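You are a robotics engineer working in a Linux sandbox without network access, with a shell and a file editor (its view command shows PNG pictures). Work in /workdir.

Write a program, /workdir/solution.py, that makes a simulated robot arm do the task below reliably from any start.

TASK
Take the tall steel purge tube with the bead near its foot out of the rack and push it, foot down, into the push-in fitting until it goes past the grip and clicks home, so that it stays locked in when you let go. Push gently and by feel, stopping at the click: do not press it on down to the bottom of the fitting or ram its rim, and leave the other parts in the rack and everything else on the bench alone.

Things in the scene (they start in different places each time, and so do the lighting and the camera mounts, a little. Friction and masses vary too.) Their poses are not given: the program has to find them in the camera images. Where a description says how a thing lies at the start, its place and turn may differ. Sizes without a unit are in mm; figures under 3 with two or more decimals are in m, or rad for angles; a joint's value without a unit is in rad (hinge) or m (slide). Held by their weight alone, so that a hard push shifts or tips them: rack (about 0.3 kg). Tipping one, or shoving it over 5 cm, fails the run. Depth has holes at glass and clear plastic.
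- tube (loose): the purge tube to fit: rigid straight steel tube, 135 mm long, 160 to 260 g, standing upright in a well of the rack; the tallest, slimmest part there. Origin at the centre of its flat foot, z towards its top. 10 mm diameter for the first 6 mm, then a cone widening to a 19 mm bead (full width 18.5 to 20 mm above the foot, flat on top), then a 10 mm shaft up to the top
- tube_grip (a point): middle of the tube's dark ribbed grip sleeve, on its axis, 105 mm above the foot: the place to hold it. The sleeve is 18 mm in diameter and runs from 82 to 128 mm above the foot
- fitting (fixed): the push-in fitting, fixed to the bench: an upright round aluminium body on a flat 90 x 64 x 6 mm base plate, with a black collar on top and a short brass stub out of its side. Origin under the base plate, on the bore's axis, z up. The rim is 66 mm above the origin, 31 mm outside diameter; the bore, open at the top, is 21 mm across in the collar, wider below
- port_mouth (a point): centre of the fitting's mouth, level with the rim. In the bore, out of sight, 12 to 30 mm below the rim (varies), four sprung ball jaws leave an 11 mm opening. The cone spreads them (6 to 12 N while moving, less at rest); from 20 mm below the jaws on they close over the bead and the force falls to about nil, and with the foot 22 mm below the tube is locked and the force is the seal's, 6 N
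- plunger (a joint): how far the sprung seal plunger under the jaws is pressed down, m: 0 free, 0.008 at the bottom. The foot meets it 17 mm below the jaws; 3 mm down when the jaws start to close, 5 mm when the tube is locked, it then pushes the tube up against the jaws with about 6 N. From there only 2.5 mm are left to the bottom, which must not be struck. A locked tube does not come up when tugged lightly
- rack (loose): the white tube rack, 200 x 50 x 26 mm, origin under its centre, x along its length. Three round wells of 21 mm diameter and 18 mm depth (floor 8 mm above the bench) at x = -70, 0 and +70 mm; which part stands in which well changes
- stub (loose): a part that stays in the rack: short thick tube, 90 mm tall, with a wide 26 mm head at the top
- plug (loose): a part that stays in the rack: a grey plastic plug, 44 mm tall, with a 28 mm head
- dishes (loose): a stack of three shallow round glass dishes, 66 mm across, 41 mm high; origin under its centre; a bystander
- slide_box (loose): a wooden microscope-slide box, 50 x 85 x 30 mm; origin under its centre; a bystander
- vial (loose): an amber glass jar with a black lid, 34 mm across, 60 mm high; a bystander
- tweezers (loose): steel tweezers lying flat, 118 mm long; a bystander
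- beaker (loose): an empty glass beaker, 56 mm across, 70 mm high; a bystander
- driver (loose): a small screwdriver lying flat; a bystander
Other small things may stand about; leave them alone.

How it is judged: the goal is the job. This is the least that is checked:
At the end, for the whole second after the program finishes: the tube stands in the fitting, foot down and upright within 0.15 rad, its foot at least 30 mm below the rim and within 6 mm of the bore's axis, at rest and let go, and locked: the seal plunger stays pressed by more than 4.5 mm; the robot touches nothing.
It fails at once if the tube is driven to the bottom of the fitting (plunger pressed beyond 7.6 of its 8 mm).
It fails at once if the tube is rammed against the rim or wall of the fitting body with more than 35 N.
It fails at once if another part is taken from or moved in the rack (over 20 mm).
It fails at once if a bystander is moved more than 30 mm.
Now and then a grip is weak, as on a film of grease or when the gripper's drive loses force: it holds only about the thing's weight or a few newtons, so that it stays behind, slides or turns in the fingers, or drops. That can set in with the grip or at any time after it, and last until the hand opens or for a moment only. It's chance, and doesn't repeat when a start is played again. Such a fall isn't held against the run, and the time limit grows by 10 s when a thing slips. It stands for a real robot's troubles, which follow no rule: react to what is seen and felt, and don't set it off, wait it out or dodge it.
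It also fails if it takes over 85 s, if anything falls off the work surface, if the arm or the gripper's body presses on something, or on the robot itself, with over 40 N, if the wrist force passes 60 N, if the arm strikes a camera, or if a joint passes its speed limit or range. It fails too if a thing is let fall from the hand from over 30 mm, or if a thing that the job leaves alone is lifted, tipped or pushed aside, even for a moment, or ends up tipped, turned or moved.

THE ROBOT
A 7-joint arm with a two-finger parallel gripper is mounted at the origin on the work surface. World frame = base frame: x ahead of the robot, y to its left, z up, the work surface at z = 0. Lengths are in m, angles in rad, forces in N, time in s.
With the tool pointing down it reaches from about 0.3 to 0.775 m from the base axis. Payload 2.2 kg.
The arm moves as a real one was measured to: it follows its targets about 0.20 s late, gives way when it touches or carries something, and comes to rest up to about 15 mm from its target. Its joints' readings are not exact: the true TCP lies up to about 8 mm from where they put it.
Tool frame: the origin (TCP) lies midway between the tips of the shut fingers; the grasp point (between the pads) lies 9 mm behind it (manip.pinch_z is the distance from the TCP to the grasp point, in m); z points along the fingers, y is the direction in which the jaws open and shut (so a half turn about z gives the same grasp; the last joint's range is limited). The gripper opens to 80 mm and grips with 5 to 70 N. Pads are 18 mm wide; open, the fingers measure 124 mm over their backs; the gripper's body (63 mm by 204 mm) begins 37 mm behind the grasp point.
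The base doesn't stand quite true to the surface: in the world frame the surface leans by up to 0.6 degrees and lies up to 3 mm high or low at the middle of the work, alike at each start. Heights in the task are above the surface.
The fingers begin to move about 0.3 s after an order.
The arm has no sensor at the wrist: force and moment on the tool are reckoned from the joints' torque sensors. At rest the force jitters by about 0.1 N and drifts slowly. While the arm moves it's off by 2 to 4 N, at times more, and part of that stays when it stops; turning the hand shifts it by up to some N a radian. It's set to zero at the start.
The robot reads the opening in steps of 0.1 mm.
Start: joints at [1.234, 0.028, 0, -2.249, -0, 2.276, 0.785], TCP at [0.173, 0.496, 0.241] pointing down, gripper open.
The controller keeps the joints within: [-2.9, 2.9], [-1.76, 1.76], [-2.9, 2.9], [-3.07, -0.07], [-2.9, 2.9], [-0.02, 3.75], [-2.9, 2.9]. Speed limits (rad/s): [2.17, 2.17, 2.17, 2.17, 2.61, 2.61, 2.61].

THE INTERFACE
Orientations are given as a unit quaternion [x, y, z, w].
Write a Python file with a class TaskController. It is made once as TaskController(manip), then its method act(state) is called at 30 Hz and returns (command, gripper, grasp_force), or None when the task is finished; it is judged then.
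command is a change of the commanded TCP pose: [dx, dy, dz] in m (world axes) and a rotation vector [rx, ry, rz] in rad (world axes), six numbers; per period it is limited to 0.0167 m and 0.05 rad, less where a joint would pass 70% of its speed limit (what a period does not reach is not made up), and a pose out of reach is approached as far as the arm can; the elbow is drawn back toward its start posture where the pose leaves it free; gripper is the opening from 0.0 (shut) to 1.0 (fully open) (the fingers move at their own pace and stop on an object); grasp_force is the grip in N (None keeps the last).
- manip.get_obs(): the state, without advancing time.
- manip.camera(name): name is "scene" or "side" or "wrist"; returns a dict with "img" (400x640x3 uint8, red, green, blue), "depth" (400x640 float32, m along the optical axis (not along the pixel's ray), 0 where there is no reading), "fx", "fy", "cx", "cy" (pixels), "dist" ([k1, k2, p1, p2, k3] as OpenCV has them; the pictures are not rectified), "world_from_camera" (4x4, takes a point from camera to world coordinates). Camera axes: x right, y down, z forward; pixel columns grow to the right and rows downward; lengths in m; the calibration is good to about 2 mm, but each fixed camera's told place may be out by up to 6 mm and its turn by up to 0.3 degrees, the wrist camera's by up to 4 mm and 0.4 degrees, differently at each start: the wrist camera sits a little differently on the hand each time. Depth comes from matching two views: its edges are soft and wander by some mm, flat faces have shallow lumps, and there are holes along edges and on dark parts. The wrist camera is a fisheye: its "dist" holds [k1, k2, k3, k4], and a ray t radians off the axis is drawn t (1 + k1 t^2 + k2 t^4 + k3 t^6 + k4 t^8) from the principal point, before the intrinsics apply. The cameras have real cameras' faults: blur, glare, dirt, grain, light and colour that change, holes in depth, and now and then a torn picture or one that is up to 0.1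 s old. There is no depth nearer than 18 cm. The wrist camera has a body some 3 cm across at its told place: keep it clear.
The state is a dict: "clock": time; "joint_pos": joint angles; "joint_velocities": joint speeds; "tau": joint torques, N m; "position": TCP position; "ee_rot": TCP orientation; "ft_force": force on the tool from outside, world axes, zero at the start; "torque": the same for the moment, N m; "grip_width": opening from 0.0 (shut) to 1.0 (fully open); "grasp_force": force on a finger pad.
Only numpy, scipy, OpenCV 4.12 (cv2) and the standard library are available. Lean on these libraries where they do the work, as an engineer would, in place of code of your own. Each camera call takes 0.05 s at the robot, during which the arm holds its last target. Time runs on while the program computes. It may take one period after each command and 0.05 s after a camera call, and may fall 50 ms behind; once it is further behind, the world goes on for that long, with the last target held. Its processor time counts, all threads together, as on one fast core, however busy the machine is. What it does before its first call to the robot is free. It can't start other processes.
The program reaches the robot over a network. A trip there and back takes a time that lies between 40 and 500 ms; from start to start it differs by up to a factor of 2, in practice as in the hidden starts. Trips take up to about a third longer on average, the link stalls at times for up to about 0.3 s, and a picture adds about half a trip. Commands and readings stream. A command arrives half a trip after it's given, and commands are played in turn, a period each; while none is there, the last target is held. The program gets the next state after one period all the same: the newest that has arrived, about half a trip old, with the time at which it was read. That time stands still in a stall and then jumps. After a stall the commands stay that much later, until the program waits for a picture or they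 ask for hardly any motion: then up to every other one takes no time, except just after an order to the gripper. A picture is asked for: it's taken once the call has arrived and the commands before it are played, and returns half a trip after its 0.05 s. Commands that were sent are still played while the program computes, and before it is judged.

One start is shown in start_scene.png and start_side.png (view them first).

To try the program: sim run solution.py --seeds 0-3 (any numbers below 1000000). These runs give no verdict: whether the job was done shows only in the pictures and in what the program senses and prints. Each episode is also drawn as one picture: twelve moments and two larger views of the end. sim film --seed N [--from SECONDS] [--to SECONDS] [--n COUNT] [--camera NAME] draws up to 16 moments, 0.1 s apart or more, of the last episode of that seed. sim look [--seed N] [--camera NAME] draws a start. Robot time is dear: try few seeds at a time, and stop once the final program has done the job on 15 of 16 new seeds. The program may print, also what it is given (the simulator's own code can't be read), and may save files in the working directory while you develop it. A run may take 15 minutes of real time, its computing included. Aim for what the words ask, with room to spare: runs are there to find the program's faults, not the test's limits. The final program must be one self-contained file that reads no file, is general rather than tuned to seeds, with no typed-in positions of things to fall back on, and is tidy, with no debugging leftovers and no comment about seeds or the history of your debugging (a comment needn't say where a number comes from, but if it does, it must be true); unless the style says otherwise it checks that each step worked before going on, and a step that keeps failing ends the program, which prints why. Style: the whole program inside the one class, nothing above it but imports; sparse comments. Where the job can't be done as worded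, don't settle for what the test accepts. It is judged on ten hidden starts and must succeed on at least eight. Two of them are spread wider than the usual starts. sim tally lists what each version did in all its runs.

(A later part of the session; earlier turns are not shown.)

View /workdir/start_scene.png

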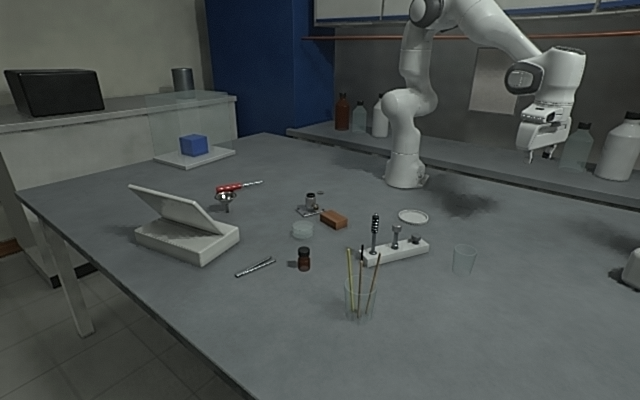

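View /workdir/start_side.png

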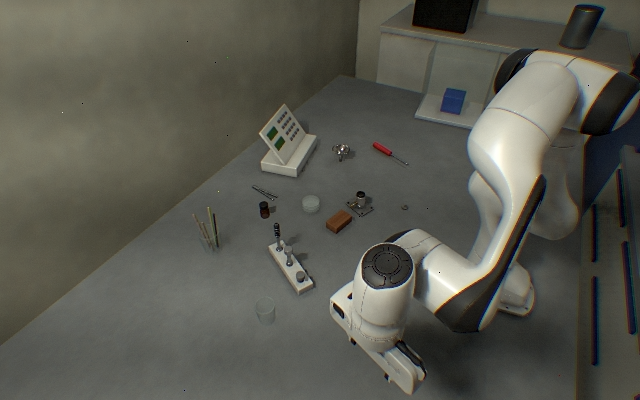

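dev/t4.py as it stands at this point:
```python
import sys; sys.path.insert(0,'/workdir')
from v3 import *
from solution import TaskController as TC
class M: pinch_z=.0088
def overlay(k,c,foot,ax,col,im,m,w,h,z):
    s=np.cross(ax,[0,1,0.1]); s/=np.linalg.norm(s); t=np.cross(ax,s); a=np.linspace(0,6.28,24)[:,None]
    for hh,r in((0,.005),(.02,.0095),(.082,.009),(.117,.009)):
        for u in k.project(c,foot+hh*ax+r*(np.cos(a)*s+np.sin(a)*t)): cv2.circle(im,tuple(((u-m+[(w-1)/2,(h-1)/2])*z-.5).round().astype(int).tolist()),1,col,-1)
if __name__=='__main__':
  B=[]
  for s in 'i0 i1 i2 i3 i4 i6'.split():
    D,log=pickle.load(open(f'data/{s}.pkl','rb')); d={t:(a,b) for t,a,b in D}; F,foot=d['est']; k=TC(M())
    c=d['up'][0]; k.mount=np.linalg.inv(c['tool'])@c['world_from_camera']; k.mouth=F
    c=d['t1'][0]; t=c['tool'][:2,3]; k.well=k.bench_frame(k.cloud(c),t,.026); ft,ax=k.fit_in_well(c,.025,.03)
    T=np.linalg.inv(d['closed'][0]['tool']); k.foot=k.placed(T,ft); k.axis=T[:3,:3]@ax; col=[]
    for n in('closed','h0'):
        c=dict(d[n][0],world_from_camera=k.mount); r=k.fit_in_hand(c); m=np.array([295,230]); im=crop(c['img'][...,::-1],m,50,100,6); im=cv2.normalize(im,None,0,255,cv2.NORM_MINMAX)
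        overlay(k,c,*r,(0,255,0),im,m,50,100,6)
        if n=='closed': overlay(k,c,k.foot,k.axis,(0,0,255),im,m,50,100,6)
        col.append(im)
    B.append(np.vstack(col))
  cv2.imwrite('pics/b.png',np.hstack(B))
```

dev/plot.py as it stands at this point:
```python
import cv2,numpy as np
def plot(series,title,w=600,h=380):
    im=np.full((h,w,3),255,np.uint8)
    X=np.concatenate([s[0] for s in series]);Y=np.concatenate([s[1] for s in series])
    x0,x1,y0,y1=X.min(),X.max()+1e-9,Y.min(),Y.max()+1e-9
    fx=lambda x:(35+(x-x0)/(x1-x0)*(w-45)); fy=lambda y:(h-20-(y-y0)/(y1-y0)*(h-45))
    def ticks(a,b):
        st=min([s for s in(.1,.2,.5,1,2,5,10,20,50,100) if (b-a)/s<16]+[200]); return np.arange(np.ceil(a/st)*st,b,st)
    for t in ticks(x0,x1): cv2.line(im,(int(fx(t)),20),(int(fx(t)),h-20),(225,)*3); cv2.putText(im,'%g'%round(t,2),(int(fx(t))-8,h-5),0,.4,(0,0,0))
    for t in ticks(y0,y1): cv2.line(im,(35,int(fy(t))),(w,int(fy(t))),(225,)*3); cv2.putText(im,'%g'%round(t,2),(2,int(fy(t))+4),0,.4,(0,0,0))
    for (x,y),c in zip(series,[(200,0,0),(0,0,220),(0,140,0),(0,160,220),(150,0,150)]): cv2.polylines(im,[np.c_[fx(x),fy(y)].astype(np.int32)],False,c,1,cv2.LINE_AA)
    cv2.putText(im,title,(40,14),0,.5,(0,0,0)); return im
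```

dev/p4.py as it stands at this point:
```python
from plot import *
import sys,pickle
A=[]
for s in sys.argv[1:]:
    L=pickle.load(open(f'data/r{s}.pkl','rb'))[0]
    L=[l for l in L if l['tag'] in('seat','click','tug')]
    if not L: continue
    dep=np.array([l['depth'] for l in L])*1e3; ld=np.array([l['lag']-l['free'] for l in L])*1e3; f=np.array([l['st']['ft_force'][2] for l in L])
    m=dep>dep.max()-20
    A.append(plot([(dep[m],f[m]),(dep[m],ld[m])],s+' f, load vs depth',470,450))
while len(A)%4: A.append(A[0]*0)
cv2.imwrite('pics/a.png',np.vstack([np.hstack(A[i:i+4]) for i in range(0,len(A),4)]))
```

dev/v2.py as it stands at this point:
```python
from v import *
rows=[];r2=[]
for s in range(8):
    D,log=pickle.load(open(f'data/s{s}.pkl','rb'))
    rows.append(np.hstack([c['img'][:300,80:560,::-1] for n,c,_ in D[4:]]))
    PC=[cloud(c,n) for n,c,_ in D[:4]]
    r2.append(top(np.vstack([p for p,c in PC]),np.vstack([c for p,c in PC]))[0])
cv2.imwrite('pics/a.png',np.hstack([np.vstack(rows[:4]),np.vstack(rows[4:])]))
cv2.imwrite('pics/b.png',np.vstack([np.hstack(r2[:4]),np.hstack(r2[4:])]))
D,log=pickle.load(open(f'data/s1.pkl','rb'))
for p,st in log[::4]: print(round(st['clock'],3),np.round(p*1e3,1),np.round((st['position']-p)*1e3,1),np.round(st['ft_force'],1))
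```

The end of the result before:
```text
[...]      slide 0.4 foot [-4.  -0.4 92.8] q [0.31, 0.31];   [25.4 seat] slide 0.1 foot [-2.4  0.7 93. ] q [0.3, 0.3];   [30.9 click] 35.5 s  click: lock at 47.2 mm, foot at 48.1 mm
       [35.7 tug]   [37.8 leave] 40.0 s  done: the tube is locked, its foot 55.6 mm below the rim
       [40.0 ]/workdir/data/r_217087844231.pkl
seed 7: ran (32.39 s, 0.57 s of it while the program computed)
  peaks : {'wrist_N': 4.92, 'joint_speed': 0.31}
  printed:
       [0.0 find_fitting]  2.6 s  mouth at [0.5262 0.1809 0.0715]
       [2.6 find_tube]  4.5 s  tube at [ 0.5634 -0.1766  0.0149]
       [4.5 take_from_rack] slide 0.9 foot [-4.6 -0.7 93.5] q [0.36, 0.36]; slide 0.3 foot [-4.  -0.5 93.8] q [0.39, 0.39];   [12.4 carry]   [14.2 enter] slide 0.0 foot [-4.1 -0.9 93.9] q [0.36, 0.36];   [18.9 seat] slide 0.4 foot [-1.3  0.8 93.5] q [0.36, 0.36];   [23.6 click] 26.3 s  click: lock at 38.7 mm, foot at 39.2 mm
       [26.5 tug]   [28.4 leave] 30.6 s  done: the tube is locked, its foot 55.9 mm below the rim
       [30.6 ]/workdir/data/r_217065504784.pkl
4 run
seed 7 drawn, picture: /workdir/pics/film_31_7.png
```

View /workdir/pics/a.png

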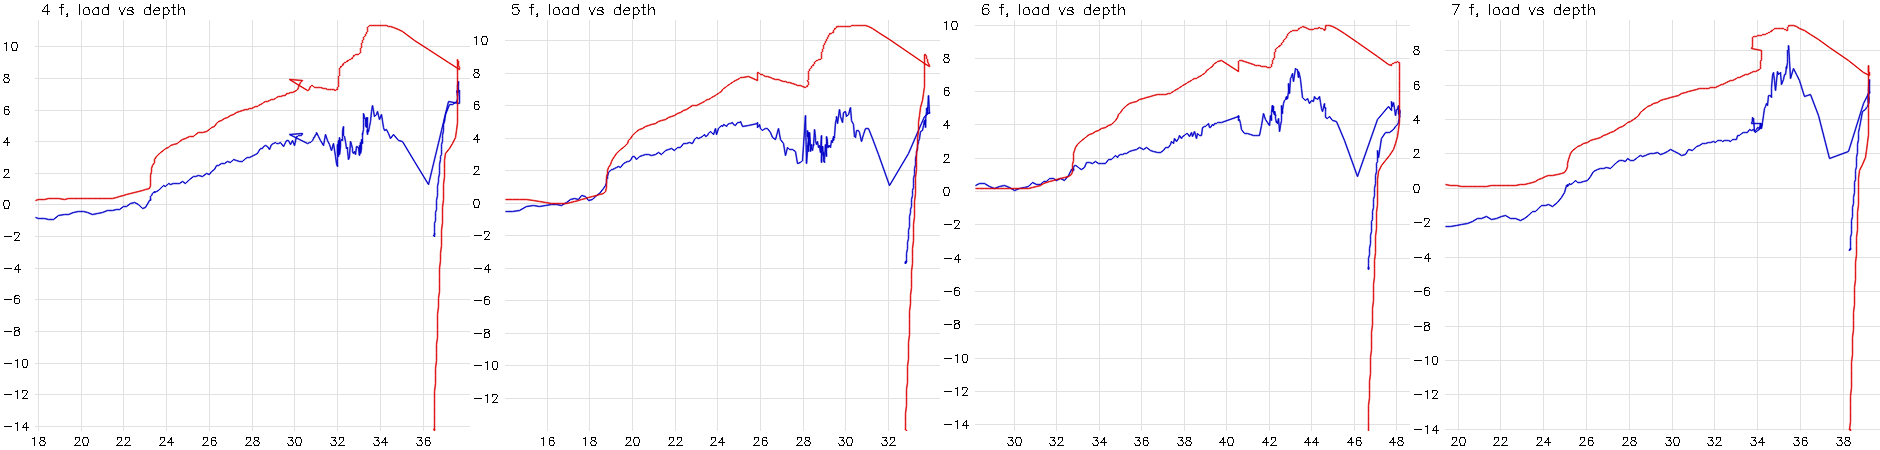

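```bash
cd /workdir; cat > dev/ov.py <<'E'
from t4 import *
import sys
k=TC(M()); rows=[]
for s in sys.argv[1:]:
    L,S,E,G=pickle.load(open(f'data/r{s}.pkl','rb')); row=[]
    for i,(t,tag,c) in enumerate(S):
        es=[e[1] for e in E if e[0]==i]
        if not es: continue
        if len(es)==2: c=dict(c,world_from_camera=G['mount'])
        e=[x for x in es if x]
        m=k.project(c,(e[0][0]+.08*e[0][1])[None])[0].round() if e else np.array([290,230])
        im=cv2.normalize(crop(c['img'][...,::-1],m,66,110,4),None,0,255,cv2.NORM_MINMAX)
        for x,col in zip(e,((0,255,0),(0,0,255))): overlay(k,c,x[0],x[1],col,im,m,66,110,4)
        cv2.putText(im,'%s %.1f %s'%(s,t,tag),(2,12),0,.45,(0,255,255)); row.append(im)
    rows.append(row[-7:] if len(sys.argv)>2 else row)
if len(rows)==1: rows=[rows[0][i:i+7] for i in range(0,len(rows[0]),7)]
cv2.imwrite('pics/b.png',np.vstack([np.hstack(r+[r[0]*0]*(7-len(r))) for r in rows]))
E
python3 dev/ov.py 4 6 7
cat > dev/p5.py <<'E'
from plot import *
import sys,pickle
from scipy.spatial.transform import Rotation as R
A=[]
for s in sys.argv[1:]:
    L=pickle.load(open(f'data/r{s}.pkl','rb'))[0]
    t=np.array([l['st']['clock'] for l in L]); P=np.array([l['st']['position'] for l in L]); aim=np.array([l['aim'] for l in L])
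    e=np.clip((aim[:-10]-P[10:])*1e3,-8,8); er=np.clip(np.degrees((R.from_quat([l['aimr'] for l in L[:-10]])*R.from_quat([l['st']['ee_rot'] for l in L[10:]]).inv()).as_rotvec()),-3,3)
    A.append(np.hstack([plot([(t[10:],e[:,i]) for i in range(3)]+[(t,P[:,2]*50-10)],s+' err xyz (b r g)',1100,330),plot([(t[10:],er[:,i]) for i in range(3)],'rot',800,330)]))
cv2.imwrite('pics/a.png',np.vstack(A))
E
python3 dev/p5.py 4 5 6 7
```

View /workdir/pics/b.png

View /workdir/pics/a.png

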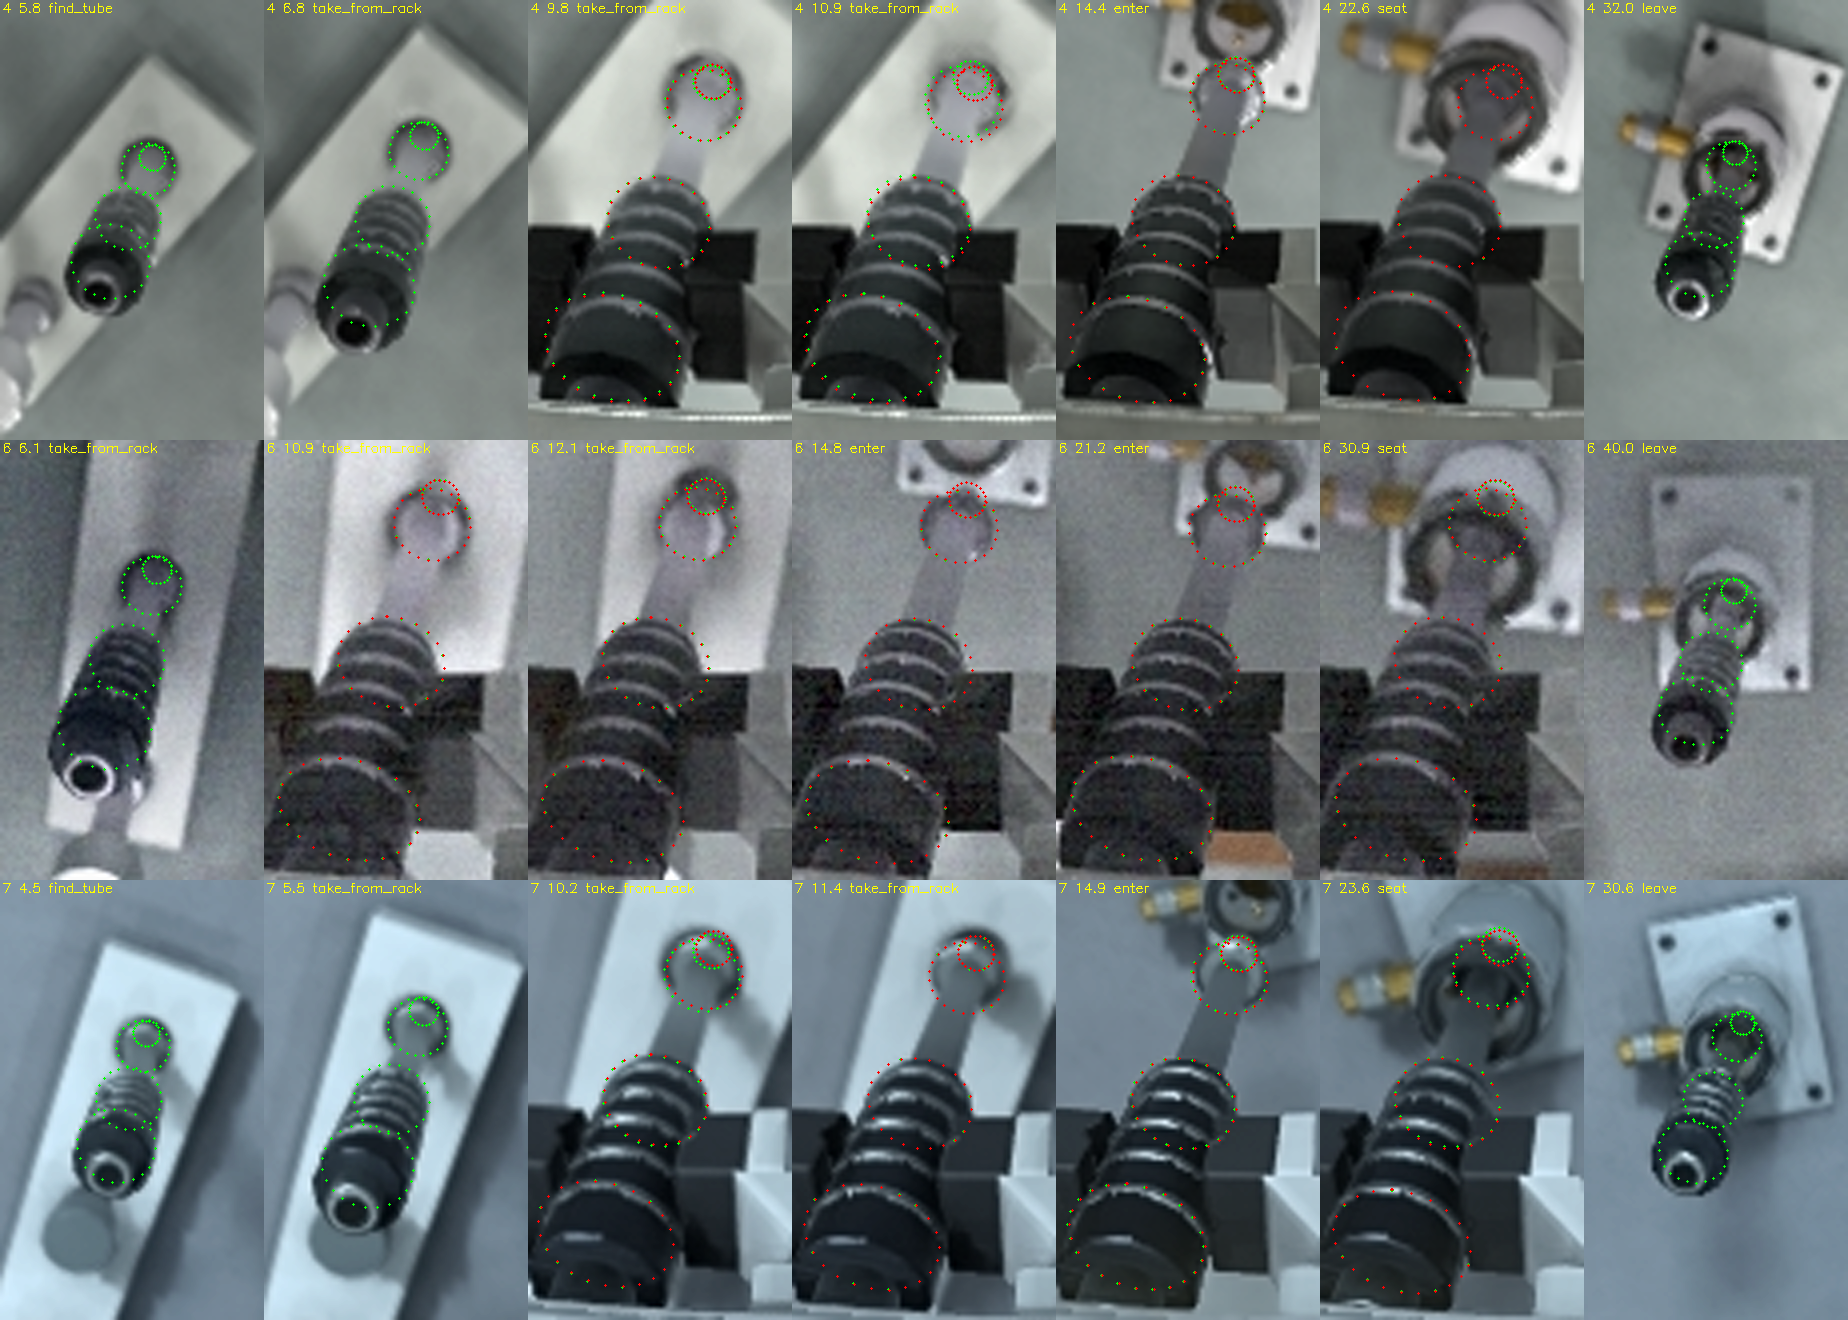

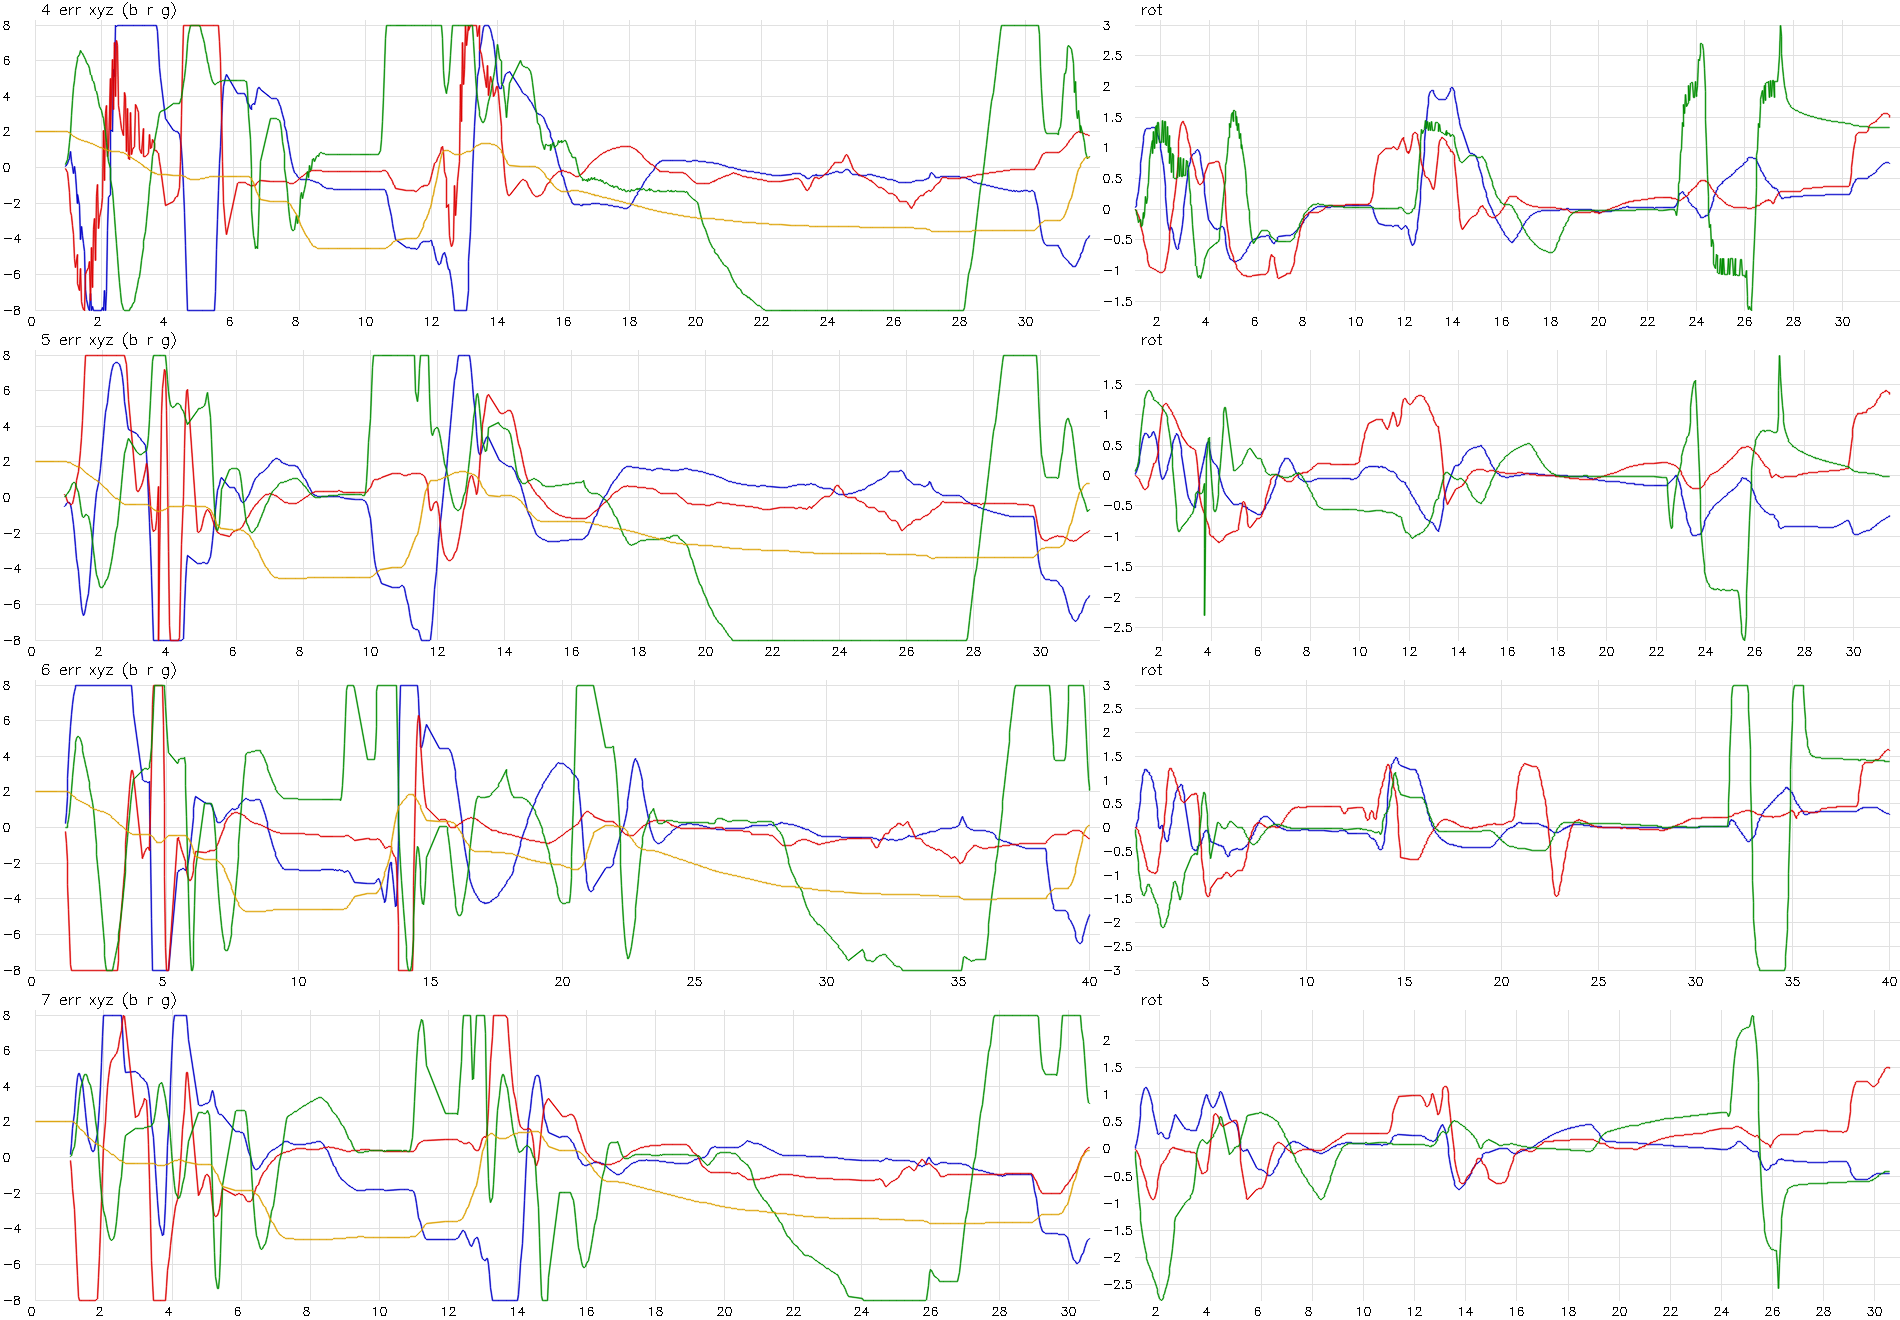

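```bash
cd /workdir; cat > dev/p6.py <<'E'
import sys,pickle,numpy as np
from scipy.spatial.transform import Rotation as R
for s in sys.argv[1:]:
    L=pickle.load(open(f'data/r{s}.pkl','rb'))[0]
    i=next(i for i,l in enumerate(L) if l['op']==0)
    p0=L[i]['st']['position']; r0=R.from_quat(L[i]['st']['ee_rot']); rad=np.r_[p0[:2],0]/np.hypot(*p0[:2]); B=np.array([rad,np.cross([0,0,1],rad),[0,0,1]]); print(s,p0)
    for l in L[i+10:i+95:3]:
        st=l['st']; r=R.from_quat(st['ee_rot']); print('%.2f'%st['clock'],(B@(l['cmd']-L[i]['cmd'])*1e3).round(1),(B@(st['position']-p0)*1e3).round(1),(B@(st['position']+r.apply([0,0,.08])-p0-r0.apply([0,0,.08]))*1e3).round(1),(B@(st['ft_force']-L[i]['st']['ft_force'])).round(1),round(st['grip_width']*80,1),round(st['grasp_force']))
E
python3 dev/p6.py 4 5
```

```text
4 [0.60206577 0.21750119 0.10883434]
8.97 [0. 0. 0.] [ 0.3 -0.   0.1] [ 0.4 -0.   0.1] [-0.3 -0.2  0.1] 80.0 0
9.08 [0. 0. 0.] [ 0.3 -0.   0.1] [ 0.4 -0.   0.1] [-0.2 -0.2  0.1] 79.3 0
9.18 [0. 0. 0.] [ 0.3 -0.   0.1] [ 0.4 -0.1  0.1] [-0.3 -0.2  0.1] 71.6 0
9.28 [0. 0. 0.] [ 0.3 -0.   0.1] [ 0.4 -0.1  0.1] [-0.3 -0.2  0.2] 62.8 0
9.38 [0. 0. 0.] [ 0.3 -0.   0.1] [ 0.4 -0.1  0.1] [-0.3 -0.2  0.2] 52.8 0
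9.47 [0. 0. 0.] [ 0.3 -0.   0.1] [ 0.4 -0.1  0.1] [-0.3 -0.2  0.2] 42.9 0
9.58 [0. 0. 0.] [ 0.3 -0.1  0.1] [ 0.4 -0.1  0.1] [-0.3 -0.3  0.1] 32.1 0
9.68 [0. 0. 0.] [ 0.3 -0.1  0.1] [ 0.4 -0.1  0.1] [-0.3 -0.2  0.2] 23.0 0
9.78 [0. 0. 0.] [ 0.3 -0.1  0.1] [ 0.4 -0.1  0.1] [-0.2 -0.1 -0.2] 17.0 40
10.15 [0.  0.  0.9] [ 0.3 -0.1  0.1] [ 0.4 -0.1  0.1] [-0.3 -0.1 -0. ] 17.0 40
10.26 [0.1 0.  5. ] [ 0.3 -0.1  0.1] [ 0.4 -0.1  0.1] [-0.3 -0.2 -0. ] 17.0 40
10.35 [ 0.1  0.1 11. ] [ 0.3 -0.1  0.1] [ 0.4 -0.1  0.1] [-0.2 -0.1 -0.1] 17.0 40
10.46 [ 0.2  0.1 16.7] [ 0.3 -0.1  0.1] [ 0.4 -0.1  0.1] [-0.3 -0.1 -0. ] 17.0 40
10.55 [ 0.3  0.1 19.8] [ 0.3 -0.1  0.2] [ 0.5 -0.1  0.2] [-0.3 -0.3 -1.6] 17.0 40
10.66 [ 0.3  0.1 20. ] [ 0.6 -0.1  1.1] [ 0.9 -0.1  1.1] [-0.4 -0.3 -2.6] 17.0 40
10.75 [ 0.3  0.1 20. ] [ 1.5 -0.1  3.7] [ 2.1 -0.1  3.7] [-1.4 -0.1 -3.4] 17.0 40
10.86 [ 0.3  0.1 20. ] [ 2.9 -0.   7.7] [ 4.  -0.1  7.7] [-1.4 -0.2 -2.5] 17.0 40
11.25 [ 0.3  0.1 22. ] [ 4. -0. 11.] [ 5.5 -0.1 11.1] [-1.2  0.5 -2.4] 17.0 40
11.35 [ 0.4  0.2 31.1] [ 4. -0. 11.] [ 5.5 -0.1 11.1] [-1.3  0.5 -2.6] 17.0 40
11.46 [ 0.6  0.2 42.5] [ 4. -0. 11.] [ 5.5 -0.1 11.1] [-1.3  0.6 -2.4] 17.0 40
11.55 [ 0.6  0.3 49.5] [ 4.1 -0.  11.7] [ 5.6 -0.1 11.7] [-1.2  0.5 -3.2] 17.0 40
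11.65 [ 1.   0.3 54.3] [ 4.  -0.  15.5] [ 5.4 -0.1 15.6] [-0.3  0.5 -4. ] 17.0 40
11.76 [ 2.3  0.6 73.7] [ 3.8 -0.1 24.8] [ 5.3 -0.1 24.9] [ 0.  -0.1 -3.2] 17.0 40
11.85 [ 4.1  0.9 97.9] [ 3.9 -0.  34. ] [ 5.5 -0.1 34. ] [-0.2 -0.7 -1.9] 17.0 40
11.96 [  5.1   1.1 112.8] [ 4.  -0.2 43.8] [ 5.7 -0.3 43.9] [-1.  -0.5 -3. ] 17.0 40
12.06 [  4.9  -0.5 113.9] [ 5.1 -0.6 56.9] [ 6.9 -1.  57. ] [-1.  -0.9 -3.8] 17.0 40
12.16 [  3.   -9.  114.1] [ 7.4 -1.1 76.5] [ 9.6 -1.9 76.6] [-0.3  0.6 -2.3] 17.0 40
12.25 [ -0.3 -24.5 114.4] [ 8.9 -1.3 94.7] [11.6 -2.2 94.9] [-0.3  0.6 -1.5] 17.0 40
12.36 [ -5.1 -46.4 114.7] [  8.5  -2.  107.5] [ 11.6  -2.9 107.7] [-0.7  0.6  0.2] 17.0 40
5 [ 0.54550086 -0.10243772  0.1095301 ]
8.39 [0. 0. 0.] [ 0.9 -0.2  0.6] [ 1.1 -0.2  0.6] [-0.2  0.3  0. ] 80.0 0
8.49 [0. 0. 0.] [ 1.  -0.2  0.6] [ 1.1 -0.2  0.6] [-0.2  0.4 -0.1] 79.3 0
8.59 [0. 0. 0.] [ 1.  -0.2  0.6] [ 1.1 -0.2  0.6] [-0.2  0.4  0.1] 71.6 0
8.69 [0. 0. 0.] [ 1.  -0.2  0.5] [ 1.1 -0.2  0.5] [-0.2  0.4  0.1] 61.9 0
8.79 [0. 0. 0.] [ 1.  -0.2  0.5] [ 1.1 -0.2  0.5] [-0.2  0.3  0.1] 52.0 0
8.89 [0. 0. 0.] [ 1.  -0.2  0.5] [ 1.1 -0.2  0.5] [-0.2  0.3  0.2] 42.0 0
8.99 [0. 0. 0.] [ 1.  -0.2  0.5] [ 1.1 -0.2  0.5] [-0.2  0.3  0.1] 32.1 0
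9.09 [0. 0. 0.] [ 1.  -0.2  0.5] [ 1.1 -0.2  0.5] [-0.3  0.4  0.1] 22.3 0
9.19 [0. 0. 0.] [ 1.1 -0.1  0.5] [ 1.2 -0.1  0.5] [-0.   0.5  0.3] 17.0 40
9.57 [-0.  -0.   0.9] [ 1.1 -0.1  0.5] [ 1.2 -0.1  0.5] [-0.2  0.5  0.7] 17.0 40
9.67 [-0.2 -0.   5. ] [ 1.1 -0.1  0.5] [ 1.2 -0.1  0.5] [-0.1  0.5  0.7] 17.0 40
9.77 [-0.4 -0.  11. ] [ 1.2 -0.1  0.5] [ 1.3 -0.1  0.5] [-0.1  0.4  0.5] 17.0 40
9.87 [-0.5 -0.  16.7] [ 1.3 -0.1  0.5] [ 1.4 -0.1  0.5] [-0.2  0.5 -0.7] 17.0 40
9.97 [-0.6 -0.  19.8] [ 1.7 -0.1  0.8] [ 1.9 -0.2  0.8] [-0.1  0.4 -1.7] 17.0 40
10.07 [-0.6 -0.  20. ] [ 3.2 -0.2  2.3] [ 3.6 -0.3  2.3] [ 0.2  0.5 -1.9] 17.0 40
10.17 [-0.6 -0.  20. ] [ 4.4 -0.1  5.1] [ 5.2 -0.3  5.1] [ 0.3  0.9 -2.8] 17.0 40
10.27 [-0.6 -0.  20. ] [ 5.  -0.1  8.3] [ 5.9 -0.2  8.4] [ 0.5  0.7 -2.7] 17.0 40
10.67 [-0.7 -0.  22. ] [ 5.6 -0.2 11.8] [ 6.7 -0.3 11.9] [ 0.9  1.2 -2.6] 17.0 40
10.77 [-1.  -0.  31.1] [ 5.6 -0.2 11.8] [ 6.7 -0.3 11.9] [ 1.   1.2 -2.5] 17.0 40
10.87 [-1.4 -0.  42.5] [ 5.6 -0.2 11.8] [ 6.7 -0.3 11.9] [ 1.   1.1 -2.6] 17.0 40
10.97 [-1.6 -0.  49.5] [ 5.4 -0.2 12.9] [ 6.5 -0.3 12.9] [ 1.2  1.2 -3.1] 17.0 40
11.07 [-1.2 -0.  54.2] [ 5.6 -0.1 17.8] [ 6.6 -0.2 17.9] [ 1.7  1.2 -3.2] 17.0 40
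11.17 [ 0.5 -0.  73.2] [ 6.3  0.1 27.1] [ 7.3  0.  27.1] [ 1.3  1.3 -3. ] 17.0 40
11.27 [ 2.6 -0.  97.1] [ 6.8  0.1 36.8] [ 8.   0.2 36.8] [ 1.5  0.7 -1.7] 17.0 40
11.37 [  3.9  -0.  111.7] [ 7.   0.1 45.7] [ 8.3  0.2 45.7] [ 1.5  1.5 -4.3] 17.0 40
11.47 [  4.3   1.9 112.8] [ 8.5  0.2 59. ] [10.   0.2 59.1] [ 0.4  1.4 -2.7] 17.0 40
11.57 [  5.8  12.  113. ] [11.5  0.4 78.5] [13.4  0.5 78.6] [ 0.8  1.9 -2.1] 17.0 40
11.67 [  8.4  30.3 113.4] [13.4  0.7 97.2] [16.1  0.9 97.3] [0.2 1.3 1. ] 17.0 40
11.77 [ 12.   55.8 113.9] [ 13.2   2.6 107.6] [ 16.3   2.8 107.7] [-2.  -0.5 -0.1] 17.0 40
```

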